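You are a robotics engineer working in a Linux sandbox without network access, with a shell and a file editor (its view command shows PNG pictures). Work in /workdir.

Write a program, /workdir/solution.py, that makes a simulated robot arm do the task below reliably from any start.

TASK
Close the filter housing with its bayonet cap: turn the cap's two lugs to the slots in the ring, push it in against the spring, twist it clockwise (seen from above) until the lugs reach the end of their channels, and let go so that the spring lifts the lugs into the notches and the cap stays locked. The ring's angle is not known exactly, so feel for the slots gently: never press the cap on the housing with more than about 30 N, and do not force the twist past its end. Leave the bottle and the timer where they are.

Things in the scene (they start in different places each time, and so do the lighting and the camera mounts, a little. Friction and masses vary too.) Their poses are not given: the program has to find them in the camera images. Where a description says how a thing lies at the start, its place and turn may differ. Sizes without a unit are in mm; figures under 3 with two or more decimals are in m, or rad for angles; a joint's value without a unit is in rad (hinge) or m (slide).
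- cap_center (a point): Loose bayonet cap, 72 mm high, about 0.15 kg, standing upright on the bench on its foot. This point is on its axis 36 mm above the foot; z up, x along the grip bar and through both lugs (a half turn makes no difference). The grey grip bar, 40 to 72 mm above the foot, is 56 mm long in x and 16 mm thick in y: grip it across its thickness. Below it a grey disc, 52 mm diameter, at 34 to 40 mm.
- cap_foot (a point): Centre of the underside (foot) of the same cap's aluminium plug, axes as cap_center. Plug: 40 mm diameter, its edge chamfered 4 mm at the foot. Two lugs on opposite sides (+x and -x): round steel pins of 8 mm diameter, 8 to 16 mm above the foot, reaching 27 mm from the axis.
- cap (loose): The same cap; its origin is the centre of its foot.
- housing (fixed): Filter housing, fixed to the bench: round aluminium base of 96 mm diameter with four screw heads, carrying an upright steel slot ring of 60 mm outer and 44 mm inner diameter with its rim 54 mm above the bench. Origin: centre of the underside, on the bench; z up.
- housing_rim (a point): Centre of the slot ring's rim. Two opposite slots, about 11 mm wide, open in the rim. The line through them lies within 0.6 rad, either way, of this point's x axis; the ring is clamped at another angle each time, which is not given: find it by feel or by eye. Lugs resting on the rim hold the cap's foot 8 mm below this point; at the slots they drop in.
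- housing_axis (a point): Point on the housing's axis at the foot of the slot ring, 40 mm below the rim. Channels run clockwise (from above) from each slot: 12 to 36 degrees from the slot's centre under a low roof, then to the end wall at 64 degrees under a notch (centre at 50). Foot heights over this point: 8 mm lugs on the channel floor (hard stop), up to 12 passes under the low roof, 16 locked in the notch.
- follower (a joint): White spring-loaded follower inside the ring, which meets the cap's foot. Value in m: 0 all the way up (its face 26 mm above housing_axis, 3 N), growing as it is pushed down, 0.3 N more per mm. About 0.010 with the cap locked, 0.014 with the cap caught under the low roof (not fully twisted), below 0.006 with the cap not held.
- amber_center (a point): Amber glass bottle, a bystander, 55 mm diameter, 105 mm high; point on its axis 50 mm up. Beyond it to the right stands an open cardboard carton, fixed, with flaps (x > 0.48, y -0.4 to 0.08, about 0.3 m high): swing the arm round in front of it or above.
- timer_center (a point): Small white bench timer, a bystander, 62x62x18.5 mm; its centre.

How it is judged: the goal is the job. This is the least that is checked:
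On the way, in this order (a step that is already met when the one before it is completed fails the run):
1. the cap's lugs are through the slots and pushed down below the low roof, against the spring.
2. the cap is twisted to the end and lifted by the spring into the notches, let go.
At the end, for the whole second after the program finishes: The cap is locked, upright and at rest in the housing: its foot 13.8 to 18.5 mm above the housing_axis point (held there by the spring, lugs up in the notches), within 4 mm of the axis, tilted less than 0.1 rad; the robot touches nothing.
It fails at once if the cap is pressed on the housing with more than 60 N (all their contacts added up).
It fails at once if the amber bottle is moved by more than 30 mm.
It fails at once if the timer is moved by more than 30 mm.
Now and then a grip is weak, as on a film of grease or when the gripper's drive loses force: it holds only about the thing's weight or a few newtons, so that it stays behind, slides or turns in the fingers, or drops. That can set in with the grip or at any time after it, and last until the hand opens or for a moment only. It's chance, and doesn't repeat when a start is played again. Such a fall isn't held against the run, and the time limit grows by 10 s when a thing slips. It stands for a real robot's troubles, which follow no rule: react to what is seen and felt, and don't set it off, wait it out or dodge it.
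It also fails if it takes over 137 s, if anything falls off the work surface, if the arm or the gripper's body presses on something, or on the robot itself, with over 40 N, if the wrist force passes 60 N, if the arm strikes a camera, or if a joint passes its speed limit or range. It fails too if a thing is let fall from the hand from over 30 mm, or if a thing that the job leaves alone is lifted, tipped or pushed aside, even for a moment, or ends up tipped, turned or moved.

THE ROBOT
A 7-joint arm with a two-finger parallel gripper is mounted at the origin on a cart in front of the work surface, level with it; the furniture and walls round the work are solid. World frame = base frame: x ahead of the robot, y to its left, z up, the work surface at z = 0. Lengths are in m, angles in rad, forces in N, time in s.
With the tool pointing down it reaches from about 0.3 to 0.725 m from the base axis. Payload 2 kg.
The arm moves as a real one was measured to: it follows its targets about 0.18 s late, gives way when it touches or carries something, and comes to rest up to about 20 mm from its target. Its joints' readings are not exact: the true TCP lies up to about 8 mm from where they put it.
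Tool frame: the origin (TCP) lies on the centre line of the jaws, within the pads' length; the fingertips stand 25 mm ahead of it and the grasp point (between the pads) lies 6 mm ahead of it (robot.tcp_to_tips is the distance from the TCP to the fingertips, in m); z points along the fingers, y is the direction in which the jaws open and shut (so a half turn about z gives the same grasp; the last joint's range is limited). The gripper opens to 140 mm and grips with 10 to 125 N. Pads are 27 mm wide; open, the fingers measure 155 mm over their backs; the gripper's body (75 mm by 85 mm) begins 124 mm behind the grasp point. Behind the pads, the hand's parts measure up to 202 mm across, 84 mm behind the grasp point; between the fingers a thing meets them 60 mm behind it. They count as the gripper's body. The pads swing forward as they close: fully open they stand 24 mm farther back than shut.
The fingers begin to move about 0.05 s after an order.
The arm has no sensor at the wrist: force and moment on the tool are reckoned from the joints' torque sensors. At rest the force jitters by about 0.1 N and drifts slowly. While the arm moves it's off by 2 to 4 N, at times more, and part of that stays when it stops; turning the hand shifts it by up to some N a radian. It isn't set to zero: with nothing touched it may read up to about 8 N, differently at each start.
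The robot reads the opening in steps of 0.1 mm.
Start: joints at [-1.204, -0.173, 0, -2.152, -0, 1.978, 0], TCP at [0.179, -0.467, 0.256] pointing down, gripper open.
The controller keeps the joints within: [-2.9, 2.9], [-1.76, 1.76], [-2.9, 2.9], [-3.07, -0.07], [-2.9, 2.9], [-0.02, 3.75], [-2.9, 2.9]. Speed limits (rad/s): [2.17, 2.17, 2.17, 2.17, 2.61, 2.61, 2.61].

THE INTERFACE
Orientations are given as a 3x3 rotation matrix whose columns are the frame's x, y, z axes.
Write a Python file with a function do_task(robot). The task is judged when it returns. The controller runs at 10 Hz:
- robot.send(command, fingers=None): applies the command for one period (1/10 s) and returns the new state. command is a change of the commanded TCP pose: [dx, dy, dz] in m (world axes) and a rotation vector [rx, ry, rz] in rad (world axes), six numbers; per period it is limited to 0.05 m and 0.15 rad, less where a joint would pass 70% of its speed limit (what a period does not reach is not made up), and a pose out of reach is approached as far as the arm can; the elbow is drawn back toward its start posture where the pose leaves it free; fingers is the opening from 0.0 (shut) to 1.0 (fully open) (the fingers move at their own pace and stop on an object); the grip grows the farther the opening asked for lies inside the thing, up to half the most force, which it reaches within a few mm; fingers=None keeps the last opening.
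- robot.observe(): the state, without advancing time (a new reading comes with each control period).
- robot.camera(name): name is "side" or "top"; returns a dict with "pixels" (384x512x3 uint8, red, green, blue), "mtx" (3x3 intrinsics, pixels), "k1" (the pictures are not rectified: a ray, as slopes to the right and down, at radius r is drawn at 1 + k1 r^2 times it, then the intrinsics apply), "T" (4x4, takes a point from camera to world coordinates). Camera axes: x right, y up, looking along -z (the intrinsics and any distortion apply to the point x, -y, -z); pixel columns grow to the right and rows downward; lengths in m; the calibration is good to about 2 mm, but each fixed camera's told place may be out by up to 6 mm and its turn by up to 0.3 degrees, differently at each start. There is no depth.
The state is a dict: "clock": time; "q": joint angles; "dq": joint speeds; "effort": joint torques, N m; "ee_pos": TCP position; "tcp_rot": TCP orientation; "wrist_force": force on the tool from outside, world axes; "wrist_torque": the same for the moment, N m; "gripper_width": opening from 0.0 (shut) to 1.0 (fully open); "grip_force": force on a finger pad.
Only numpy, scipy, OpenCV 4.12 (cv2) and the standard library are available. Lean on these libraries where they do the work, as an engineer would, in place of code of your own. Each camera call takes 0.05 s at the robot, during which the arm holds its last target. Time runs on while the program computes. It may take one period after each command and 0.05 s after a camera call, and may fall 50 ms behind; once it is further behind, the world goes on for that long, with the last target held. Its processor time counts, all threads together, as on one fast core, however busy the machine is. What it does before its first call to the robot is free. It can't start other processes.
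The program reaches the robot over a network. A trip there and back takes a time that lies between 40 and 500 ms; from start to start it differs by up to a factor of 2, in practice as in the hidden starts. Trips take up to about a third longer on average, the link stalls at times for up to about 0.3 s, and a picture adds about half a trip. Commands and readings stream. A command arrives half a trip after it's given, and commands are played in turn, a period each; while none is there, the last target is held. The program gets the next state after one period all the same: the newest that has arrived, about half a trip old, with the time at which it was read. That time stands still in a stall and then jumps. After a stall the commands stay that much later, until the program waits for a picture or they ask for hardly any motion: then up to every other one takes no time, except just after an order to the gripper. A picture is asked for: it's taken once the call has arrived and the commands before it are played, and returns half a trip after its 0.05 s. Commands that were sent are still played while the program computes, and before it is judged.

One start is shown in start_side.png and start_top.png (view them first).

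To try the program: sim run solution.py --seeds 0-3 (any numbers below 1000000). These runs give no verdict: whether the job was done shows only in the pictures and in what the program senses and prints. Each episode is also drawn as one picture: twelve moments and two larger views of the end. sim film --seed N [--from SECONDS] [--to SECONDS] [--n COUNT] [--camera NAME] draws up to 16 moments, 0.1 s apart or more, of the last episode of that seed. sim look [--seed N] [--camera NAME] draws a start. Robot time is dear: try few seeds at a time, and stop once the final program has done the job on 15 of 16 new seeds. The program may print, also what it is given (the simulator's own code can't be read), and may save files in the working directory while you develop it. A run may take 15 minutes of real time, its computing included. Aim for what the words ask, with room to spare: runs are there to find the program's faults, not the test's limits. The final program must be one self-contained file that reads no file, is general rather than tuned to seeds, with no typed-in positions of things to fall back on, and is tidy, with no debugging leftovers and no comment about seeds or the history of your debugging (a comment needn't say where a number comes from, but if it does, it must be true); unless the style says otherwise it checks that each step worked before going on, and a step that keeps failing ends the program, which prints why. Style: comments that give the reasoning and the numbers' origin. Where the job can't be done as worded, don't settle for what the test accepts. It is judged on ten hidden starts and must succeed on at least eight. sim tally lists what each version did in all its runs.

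View /workdir/start_side.png

View /workdir/start_top.png

```bash
cd /workdir; ls -la; sim --help; sim run --help; sim look --help; sim film --help; nproc; python3 -c "import matplotlib; print('mpl')"
```

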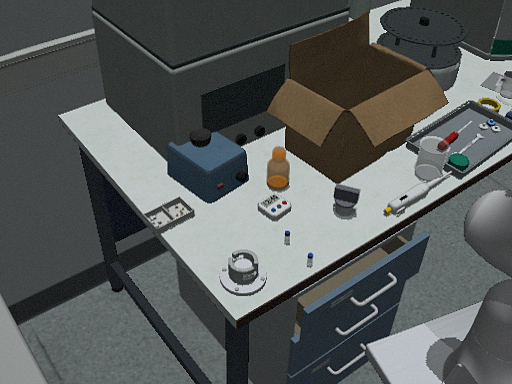

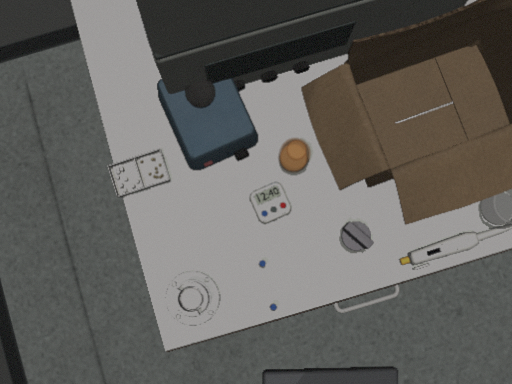

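```text
total 664
drwxr-xr-x  3 agent agent   4096 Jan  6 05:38 .
drwxr-xr-x 23 root  root    4096 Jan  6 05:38 ..
drwxr-xr-x  2 agent agent   4096 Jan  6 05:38 pics
-rw-r--r--  1 agent agent 369807 Jan  1  1970 start_side.png
-rw-r--r--  1 agent agent 294304 Jan  1  1970 start_top.png
usage: sim [-h] {run,look,film,tally} ...

positional arguments:
  {run,look,film,tally}

options:
  -h, --help            show this help message and exit
usage: sim run [-h] [--seeds SEEDS] [--film] program

positional arguments:
  program

options:
  -h, --help     show this help message and exit
  --seeds SEEDS
  --film
usage: sim look [-h] [--seed SEED] [--camera CAMERA]

options:
  -h, --help       show this help message and exit
  --seed SEED
  --camera CAMERA
usage: sim film [-h] [--seed SEED] [--from START] [--to STOP] [--n N]
                [--camera CAMERA]

options:
  -h, --help       show this help message and exit
  --seed SEED
  --from START
  --to STOP
  --n N
  --camera CAMERA
4
Traceback (most recent call last):
  File "<string>", line 1, in <module>
    import matplotlib; print('mpl')
    ^^^^^^^^^^^^^^^^^
ModuleNotFoundError: No module named 'matplotlib'
```

```bash
cd /workdir; mkdir -p data; cat > grab.py <<'E'
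import numpy as np, pickle, time, os
def do_task(robot):
    s=robot.observe()
    d={'s':s}
    for n in ('top','side'):
        d[n]=robot.camera(n)
    d['top2']=robot.camera('top')
    k=len(os.listdir('data'))
    pickle.dump(d,open('data/g_%d_%d.pkl'%(k,int(abs(d['top']['T'][0,3])*1e6)),'wb'))
    np.set_printoptions(precision=4,suppress=True)
    print(s,robot.tcp_to_tips,[a for a in dir(robot) if a[0]!='_'])
    for n in ('top','side'): print(d[n]['mtx'],d[n]['k1'],d[n]['T'])
    print(robot.observe()['clock'])
E
sim run grab.py --seeds 0-5; ls data pics; sim look --seed 7 --camera top
```

```text
seed 0: ran (2.95 s)
  peaks (forces smoothed over 0.04 s; joint_speed as a share of its limit): {'wrist_N': 0.05, 'joint_speed': 0.0}
  printed:
    {'clock': 0.0, 'q': array([-1.204 , -0.174 ,  0.    , -2.1552,  0.    ,  1.9783,  0.    ]), 'dq': array([-0.0026, -0.0006, -0.0026, -0.0002,  0.0009,  0.0042,  0.0006]), 'effort': array([ -1.3642, -27.1796,  -1.4757,  25.9912,   0.2352,   3.1955,
             0.1242]), 'ee_pos': array([ 0.1788, -0.4655,  0.2548]), 'tcp_rot': array([[ 0.3586, -0.9335, -0.001 ],
           [-0.9335, -0.3586,  0.0027],
           [-0.0029,  0.    , -1.    ]]), 'wrist_force': array([ 2.0466,  1.7768, -2.8386]), 'wrist_torque': array([ 0.2785, -0.2145,  0.0652]), 'grip_force': 0.0, 'gripper_width': 0.9996857142857142} 0.025 ['IKError', 'camera', 'observe', 'send', 'tcp_to_tips']
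    [[763.78     0.     250.9223]
     [  0.     763.78   193.9625]
     [  0.       0.       1.    ]] -0.14589466104732282 [[ 0.0027  0.9969 -0.0786  0.4545]
     [-1.      0.0028  0.0014  0.2233]
     [ 0.0016  0.0786  0.9969  1.3743]
     [ 0.      0.      0.      1.    ]]
    [[586.0054   0.     257.505 ]
     [  0.     586.0054 190.0953]
     [  0.       0.       1.    ]] -0.11868877590021724 [[-0.4359  0.5813 -0.6871 -0.374 ]
     [-0.8999 -0.2937  0.3224  0.6197]
     [-0.0144  0.7588  0.6511  0.9249]
     [ 0.      0.      0.      1.    ]]
    1.4583
seed 1: ran (3.42 s)
  peaks (forces smoothed over 0.04 s; joint_speed as a share of its limit): {'wrist_N': 0.05, 'joint_speed': 0.0}
  printed:
    {'clock': 0.0, 'q': array([-1.204 , -0.174 ,  0.    , -2.1552,  0.    ,  1.9783, -0.    ]), 'dq': array([-0.0022,  0.0003,  0.0023,  0.002 ,  0.0012,  0.0023,  0.0013]), 'effort': array([  0.7627, -26.4597,   0.6692,  24.1315,   0.7567,   2.4091,
             0.004 ]), 'ee_pos': array([ 0.1788, -0.4655,  0.2548]), 'tcp_rot': array([[ 0.3586, -0.9335, -0.001 ],
           [-0.9335, -0.3586,  0.0027],
           [-0.0029, -0.    , -1.    ]]), 'wrist_force': array([-0.3313, -3.2316, -0.7734]), 'wrist_torque': array([-0.0187,  0.0026, -0.0452]), 'grip_force': 0.0, 'gripper_width': 0.9996857142857142} 0.025 ['IKError', 'camera', 'observe', 'send', 'tcp_to_tips']
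    [[763.78     0.     250.9223]
     [  0.     763.78   193.9625]
     [  0.       0.       1.    ]] -0.14589466104732282 [[-0.0193  0.9983 -0.0541  0.4543]
     [-0.9998 -0.019   0.0065  0.2126]
     [ 0.0055  0.0542  0.9985  1.3698]
     [ 0.      0.      0.      1.    ]]
    [[586.0054   0.     257.505 ]
     [  0.     586.0054 190.0953]
     [  0.       0.       1.    ]] -0.11868877590021724 [[-0.4488  0.5961 -0.6658 -0.3564]
     [-0.8936 -0.304   0.3302  0.6247]
     [-0.0056  0.7431  0.6691  0.9481]
     [ 0.      0.      0.      1.    ]]
    1.9167
seed 2: ran (3.48 s)
  peaks (forces smoothed over 0.04 s; joint_speed as a share of its limit): {'wrist_N': 0.05, 'joint_speed': 0.0}
  printed:
    {'clock': 0.0, 'q': array([-1.204 , -0.174 ,  0.    , -2.1552, -0.    ,  1.9783,  0.    ]), 'dq': array([ 0.0015,  0.0013,  0.001 , -0.002 ,  0.0009,  0.001 ,  0.0005]), 'effort': array([  0.0582, -27.0883,  -0.0449,  25.6304,   0.4511,   2.8985,
             0.023 ]), 'ee_pos': array([ 0.1788, -0.4655,  0.2548]), 'tcp_rot': array([[ 0.3586, -0.9335, -0.001 ],
           [-0.9335, -0.3586,  0.0027],
           [-0.0029,  0.    , -1.    ]]), 'wrist_force': array([-0.1723,  0.0328, -2.8452]), 'wrist_torque': array([ 0.0601, -0.2104, -0.0096]), 'grip_force': 0.0, 'gripper_width': 0.9996857142857142} 0.025 ['IKError', 'camera', 'observe', 'send', 'tcp_to_tips']
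    [[763.78     0.     250.9223]
     [  0.     763.78   193.9625]
     [  0.       0.       1.    ]] -0.14589466104732282 [[-0.0294  0.9967 -0.0759  0.4406]
     [-0.9996 -0.0297 -0.0029  0.2051]
     [-0.0051  0.0758  0.9971  1.3986]
     [ 0.      0.      0.      1.    ]]
    [[586.0054   0.     257.505 ]
     [  0.     586.0054 190.0953]
     [  0.       0.       1.    ]] -0.11868877590021724 [[-0.4164  0.5903 -0.6915 -0.3513]
     [-0.9089 -0.2878  0.3017  0.6196]
     [-0.0209  0.7541  0.6564  0.9432]
     [ 0.      0.      0.      1.    ]]
    1.9583
seed 3: ran (2.61 s)
  peaks (forces smoothed over 0.04 s; joint_speed as a share of its limit): {'wrist_N': 0.05, 'joint_speed': 0.0}
  printed:
    {'clock': 0.0, 'q': array([-1.204 , -0.174 , -0.    , -2.1552,  0.    ,  1.9783,  0.    ]), 'dq': array([ 0.0002,  0.0018, -0.001 , -0.0014, -0.0003, -0.0012,  0.0002]), 'effort': array([ -0.8479, -24.52  ,  -1.0142,  23.3082,   0.4936,   2.489 ,
             0.116 ]), 'ee_pos': array([ 0.1788, -0.4655,  0.2548]), 'tcp_rot': array([[ 0.3586, -0.9335, -0.001 ],
           [-0.9335, -0.3586,  0.0027],
           [-0.0029, -0.    , -1.    ]]), 'wrist_force': array([1.3062, 1.0137, 2.1123]), 'wrist_torque': array([-0.0215, -0.1028,  0.0513]), 'grip_force': 0.0, 'gripper_width': 0.9996857142857142} 0.025 ['IKError', 'camera', 'observe', 'send', 'tcp_to_tips']
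    [[763.78     0.     250.9223]
     [  0.     763.78   193.9625]
     [  0.       0.       1.    ]] -0.14589466104732282 [[-0.0125  0.998  -0.0618  0.4558]
     [-0.9999 -0.0127 -0.0025  0.2046]
     [-0.0033  0.0618  0.9981  1.3936]
     [ 0.      0.      0.      1.    ]]
    [[586.0054   0.     257.505 ]
     [  0.     586.0054 190.0953]
     [  0.       0.       1.    ]] -0.11868877590021724 [[-0.3798  0.6163 -0.6898 -0.3744]
     [-0.9247 -0.2328  0.3012  0.6172]
     [ 0.0251  0.7523  0.6584  0.9399]
     [ 0.      0.      0.      1.    ]]
    1.175
seed 4: ran (2.8 s)
  peaks (forces smoothed over 0.04 s; joint_speed as a share of its limit): {'wrist_N': 0.05, 'joint_speed': 0.0}
  printed:
    {'clock': 0.0, 'q': array([-1.204 , -0.174 ,  0.    , -2.1552,  0.    ,  1.9783, -0.    ]), 'dq': array([-0.0008, -0.0007, -0.0016,  0.0004,  0.0007, -0.0002,  0.0002]), 'effort': array([  2.0577, -26.086 ,   1.8736,  24.7589,   1.6258,   2.8186,
             0.2348]), 'ee_pos': array([ 0.1788, -0.4655,  0.2548]), 'tcp_rot': array([[ 0.3586, -0.9335, -0.001 ],
           [-0.9335, -0.3586,  0.0027],
           [-0.0029, -0.    , -1.    ]]), 'wrist_force': array([-4.4064, -1.2955, -0.8   ]), 'wrist_torque': array([-0.2106,  0.6197,  0.2279]), 'grip_force': 0.0, 'gripper_width': 0.9996857142857142} 0.025 ['IKError', 'camera', 'observe', 'send', 'tcp_to_tips']
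    [[763.78     0.     250.9223]
     [  0.     763.78   193.9625]
     [  0.       0.       1.    ]] -0.14589466104732282 [[-0.0329  0.9962 -0.0807  0.4565]
     [-0.9994 -0.0323  0.0086  0.2108]
     [ 0.006   0.0809  0.9967  1.3664]
     [ 0.      0.      0.      1.    ]]
    [[586.0054   0.     257.505 ]
     [  0.     586.0054 190.0953]
     [  0.       0.       1.    ]] -0.11868877590021724 [[-0.4135  0.5982 -0.6864 -0.3674]
     [-0.9103 -0.257   0.3245  0.6259]
     [ 0.0177  0.759   0.6509  0.9487]
     [ 0.      0.      0.      1.    ]]
    1.3583
seed 5: ran (3.55 s)
  peaks (forces smoothed over 0.04 s; joint_speed as a share of its limit): {'wrist_N': 0.05, 'joint_speed': 0.0}
  printed:
    {'clock': 0.0, 'q': array([-1.204 , -0.174 ,  0.    , -2.1552,  0.    ,  1.9783, -0.    ]), 'dq': array([-0.0013, -0.0018,  0.0003, -0.0002,  0.0008, -0.0028, -0.0013]), 'effort': array([  0.6538, -25.7399,   0.4561,  23.7761,   1.0649,   2.0288,
            -0.0532]), 'ee_pos': array([ 0.1788, -0.4655,  0.2548]), 'tcp_rot': array([[ 0.3586, -0.9335, -0.001 ],
           [-0.9335, -0.3586,  0.0027],
           [-0.0029, -0.    , -1.    ]]), 'wrist_force': array([-0.4906, -1.7634, -0.6692]), 'wrist_torque': array([-0.6537,  0.2279, -0.1094]), 'grip_force': 0.0, 'gripper_width': 0.9996857142857142} 0.025 ['IKError', 'camera', 'observe', 'send', 'tcp_to_tips']
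    [[763.78     0.     250.9223]
     [  0.     763.78   193.9625]
     [  0.       0.       1.    ]] -0.14589466104732282 [[-0.0199  0.996  -0.0867  0.4309]
     [-0.9998 -0.0196  0.0039  0.211 ]
     [ 0.0022  0.0868  0.9962  1.3964]
     [ 0.      0.      0.      1.    ]]
    [[586.0054   0.     257.505 ]
     [  0.     586.0054 190.0953]
     [  0.       0.       1.    ]] -0.11868877590021724 [[-0.4193  0.6025 -0.6792 -0.3455]
     [-0.9077 -0.293   0.3004  0.6145]
     [-0.0181  0.7424  0.6697  0.934 ]
     [ 0.      0.      0.      1.    ]]
    1.9833
6 run
data:
g_0_455807.pkl
g_1_454508.pkl
g_2_454285.pkl
g_3_440557.pkl
g_4_456475.pkl
g_5_430894.pkl

pics:
picture: /workdir/pics/look_1.png
```

```bash
cd /workdir; cat > util.py <<'E'
import numpy as np, cv2, pickle, glob
def load(): return [pickle.load(open(f,'rb')) for f in sorted(glob.glob('data/g_*.pkl'),key=lambda f:int(f.split('_')[1]))]
def project(c,P):
    P=np.asarray(P,float); T=c['T']; p=(P-T[:3,3])@T[:3,:3]
    x=p[...,0]/-p[...,2]; y=p[...,1]/p[...,2]; f=1+c['k1']*(x*x+y*y); K=c['mtx']
    return np.stack([K[0,0]*x*f+K[0,2],K[1,1]*y*f+K[1,2]],-1)
def ortho(c,x0,y0,z,half,res):
    a=np.arange(-half,half,res); X,Y=np.meshgrid(x0-a,y0-a,indexing='ij')
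    uv=project(c,np.stack([X,Y,np.full_like(X,z)],-1)).astype(np.float32)
    return cv2.remap(c['pixels'],uv[...,0],uv[...,1],cv2.INTER_CUBIC)
def grid(L,n):
    L=list(L)
    while len(L)%n: L.append(np.zeros_like(L[0]))
    return np.vstack([np.hstack(L[i:i+n]) for i in range(0,len(L),n)])
def save(f,im): cv2.imwrite(f,im[...,::-1])
E
python3 -c "
from util import *
D=load()
save('a.png',grid([d['top']['pixels'] for d in D]+[d['side']['pixels'] for d in D],3))
save('b.png',grid([ortho(d['top'],.5,.25,0,.3,.001) for d in D],3))
"
```

View /workdir/a.png

View /workdir/b.png

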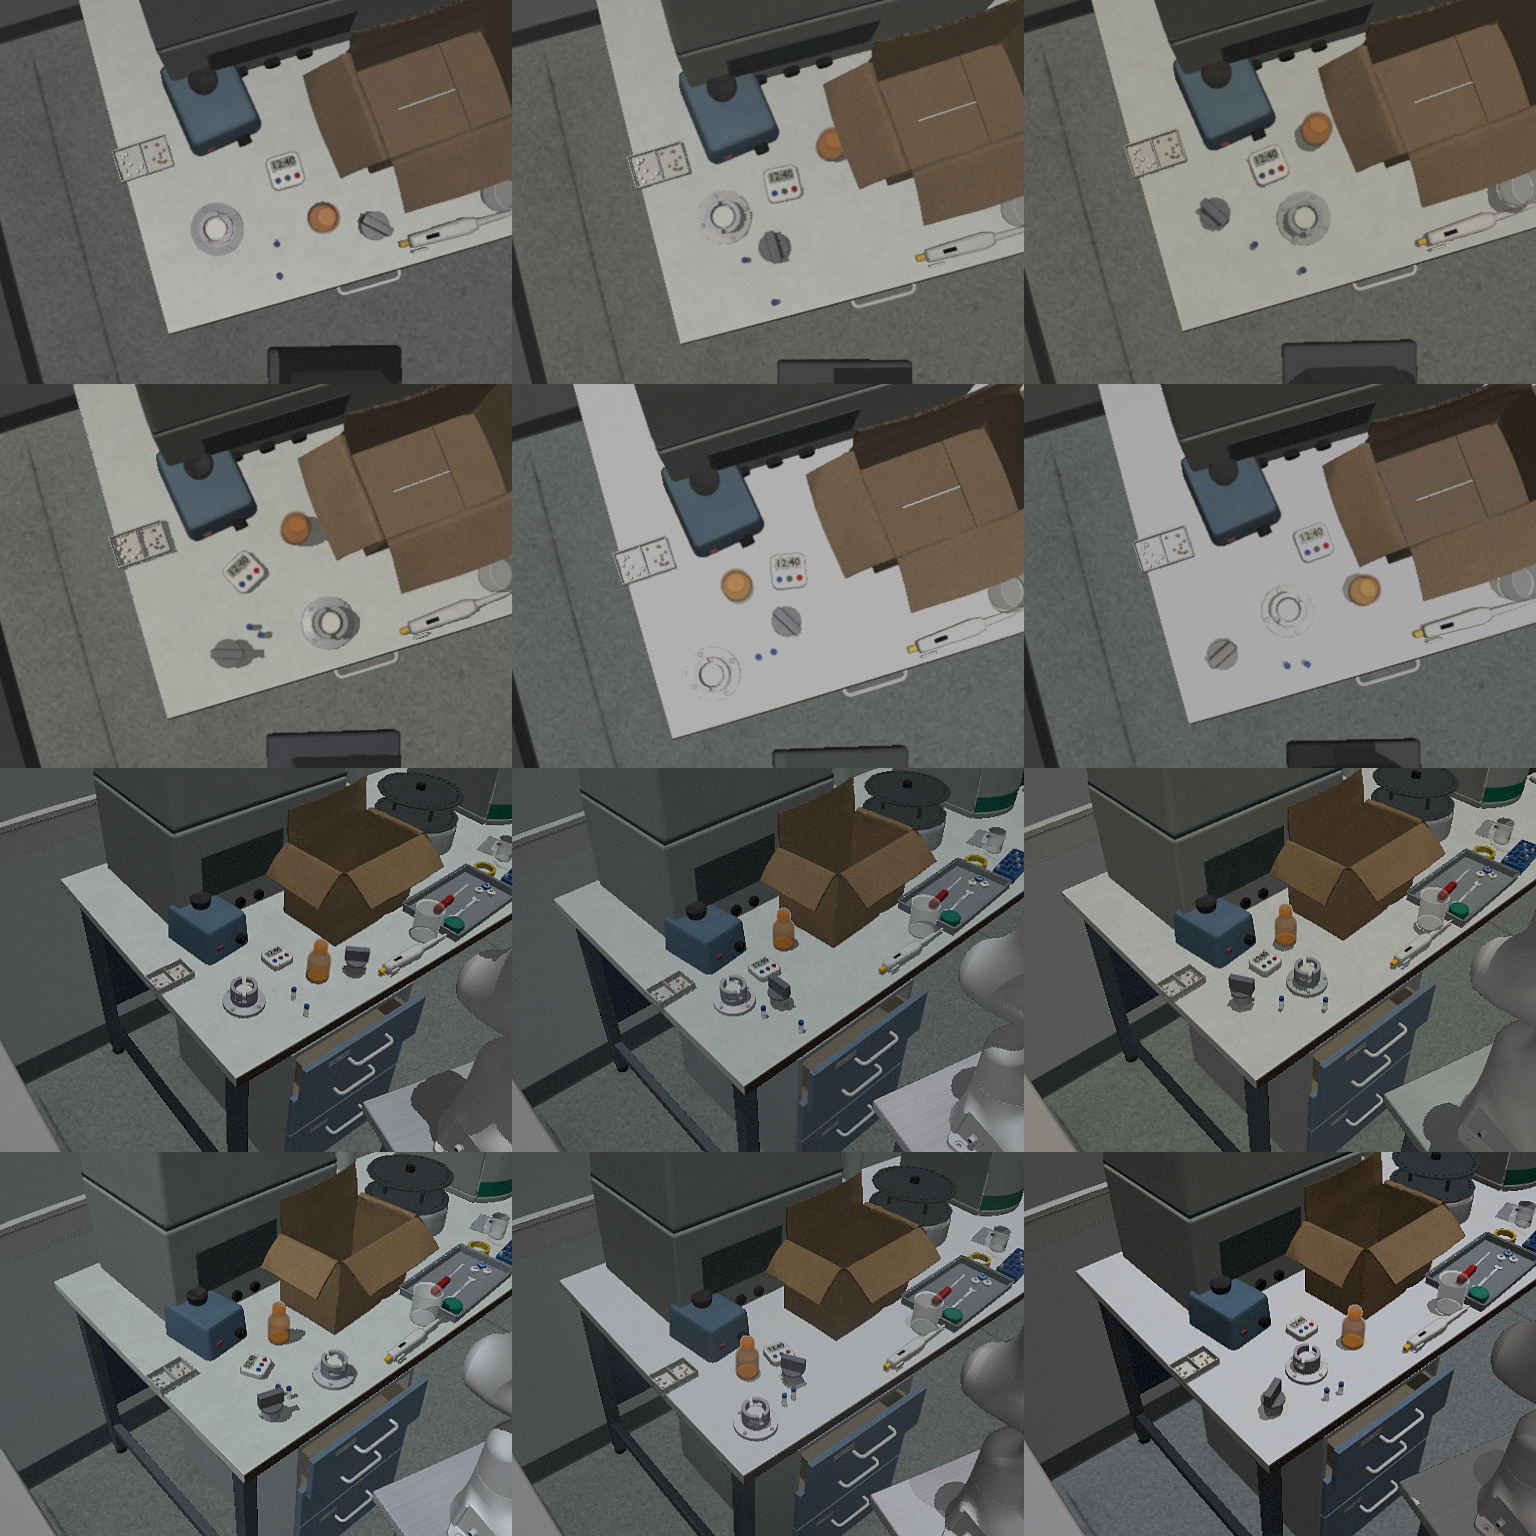

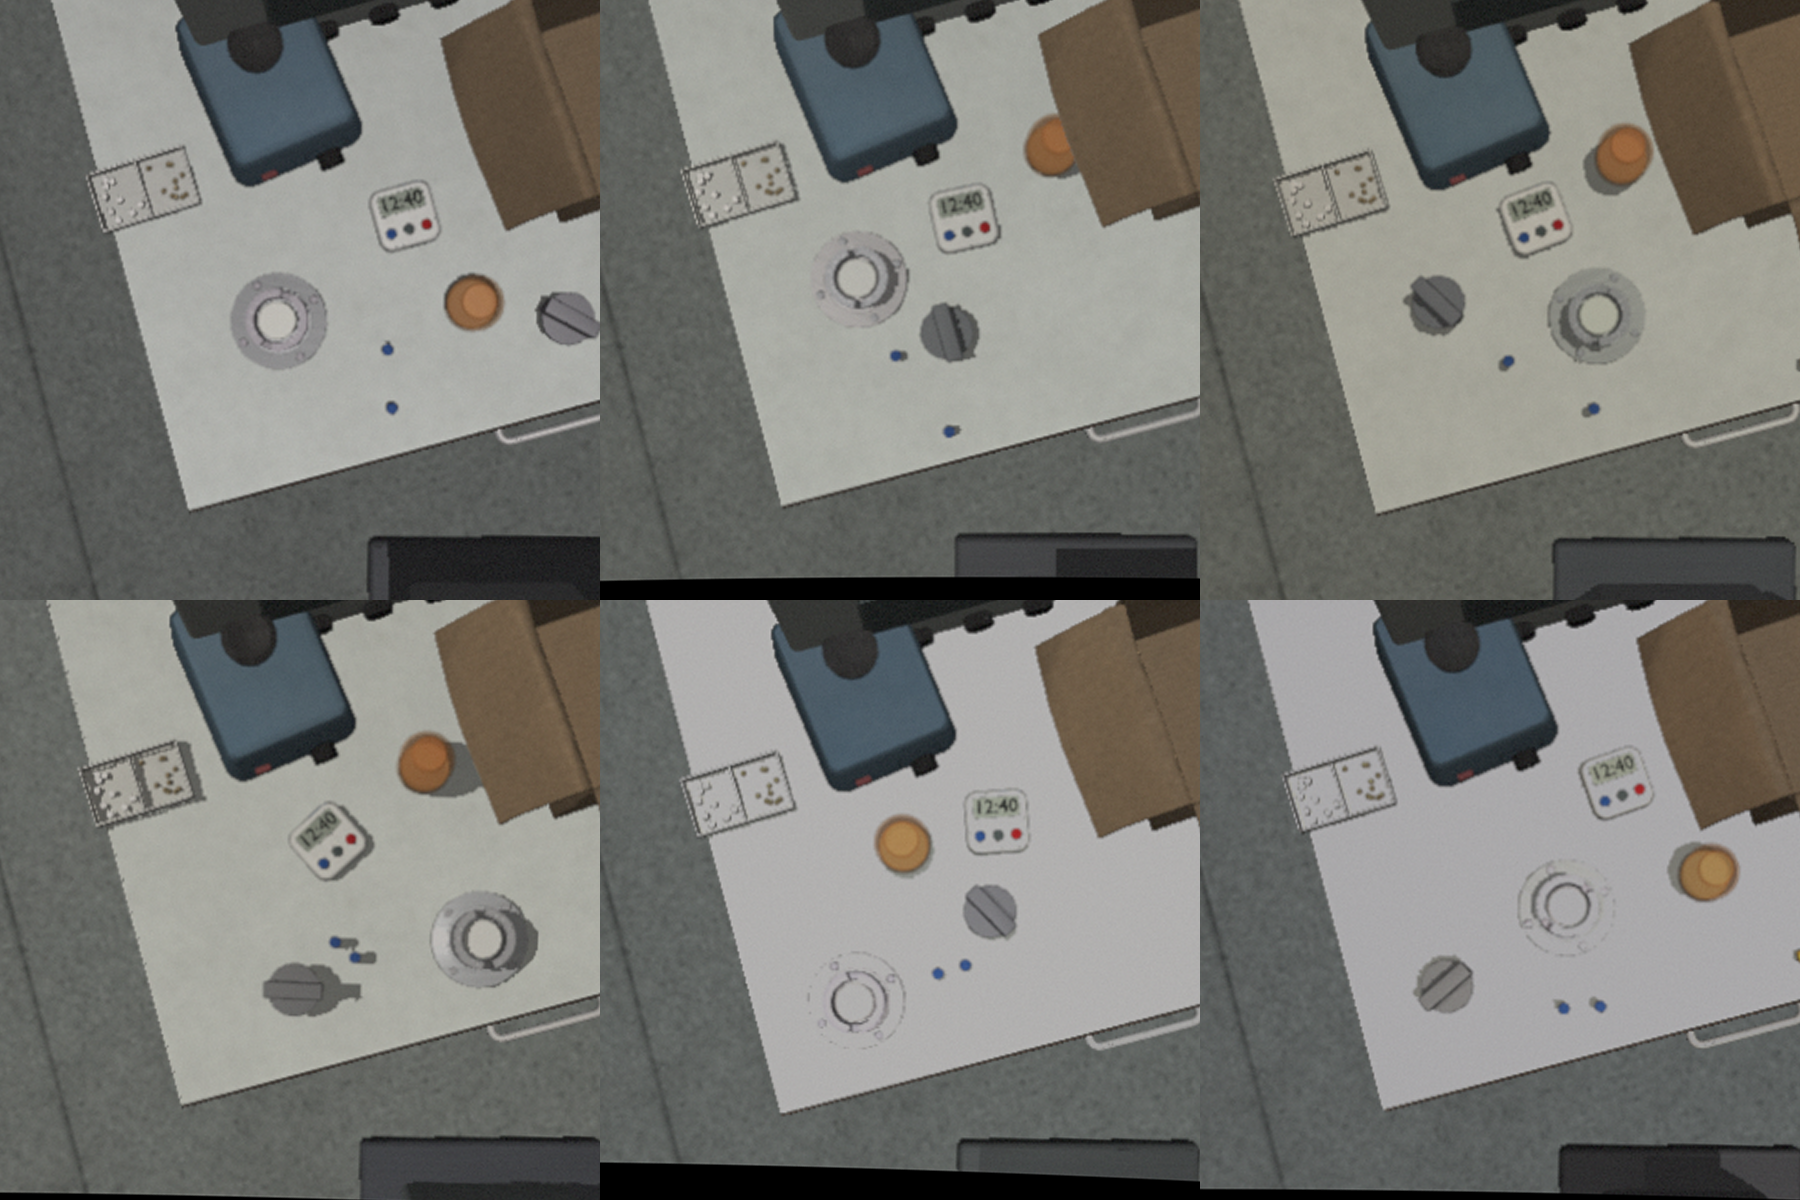

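```bash
cd /workdir; python3 -c "
from util import *
D=load()
H=[(278,320),(258,278),(397,315),(484,339),(255,401),(367,306)]
C=[(568,318),(350,332),(237,304),(295,390),(390,311),(245,385)]
L=[]
for cam in ('top','side'):
  for S in (H,C):
    for d,(u,v) in zip(D,S):
        P=np.array([.8-v*.001,.55-u*.001,.03]); uv=project(d[cam],P).astype(int)
        L.append(cv2.resize(d[cam]['pixels'][uv[1]-32:uv[1]+32,uv[0]-32:uv[0]+32],None,fx=5,fy=5,interpolation=cv2.INTER_CUBIC))
save('a.png',grid(L,6))
for d in D: print((d['top']['pixels'].astype(float)-d['top2']['pixels']).std()/1.414)
"
```

View /workdir/a.png

```text
1.7502057292724482
1.6657601789083398
1.7097747450794798
1.7551823126859698
1.6933580203218868
1.7814765888868958
```

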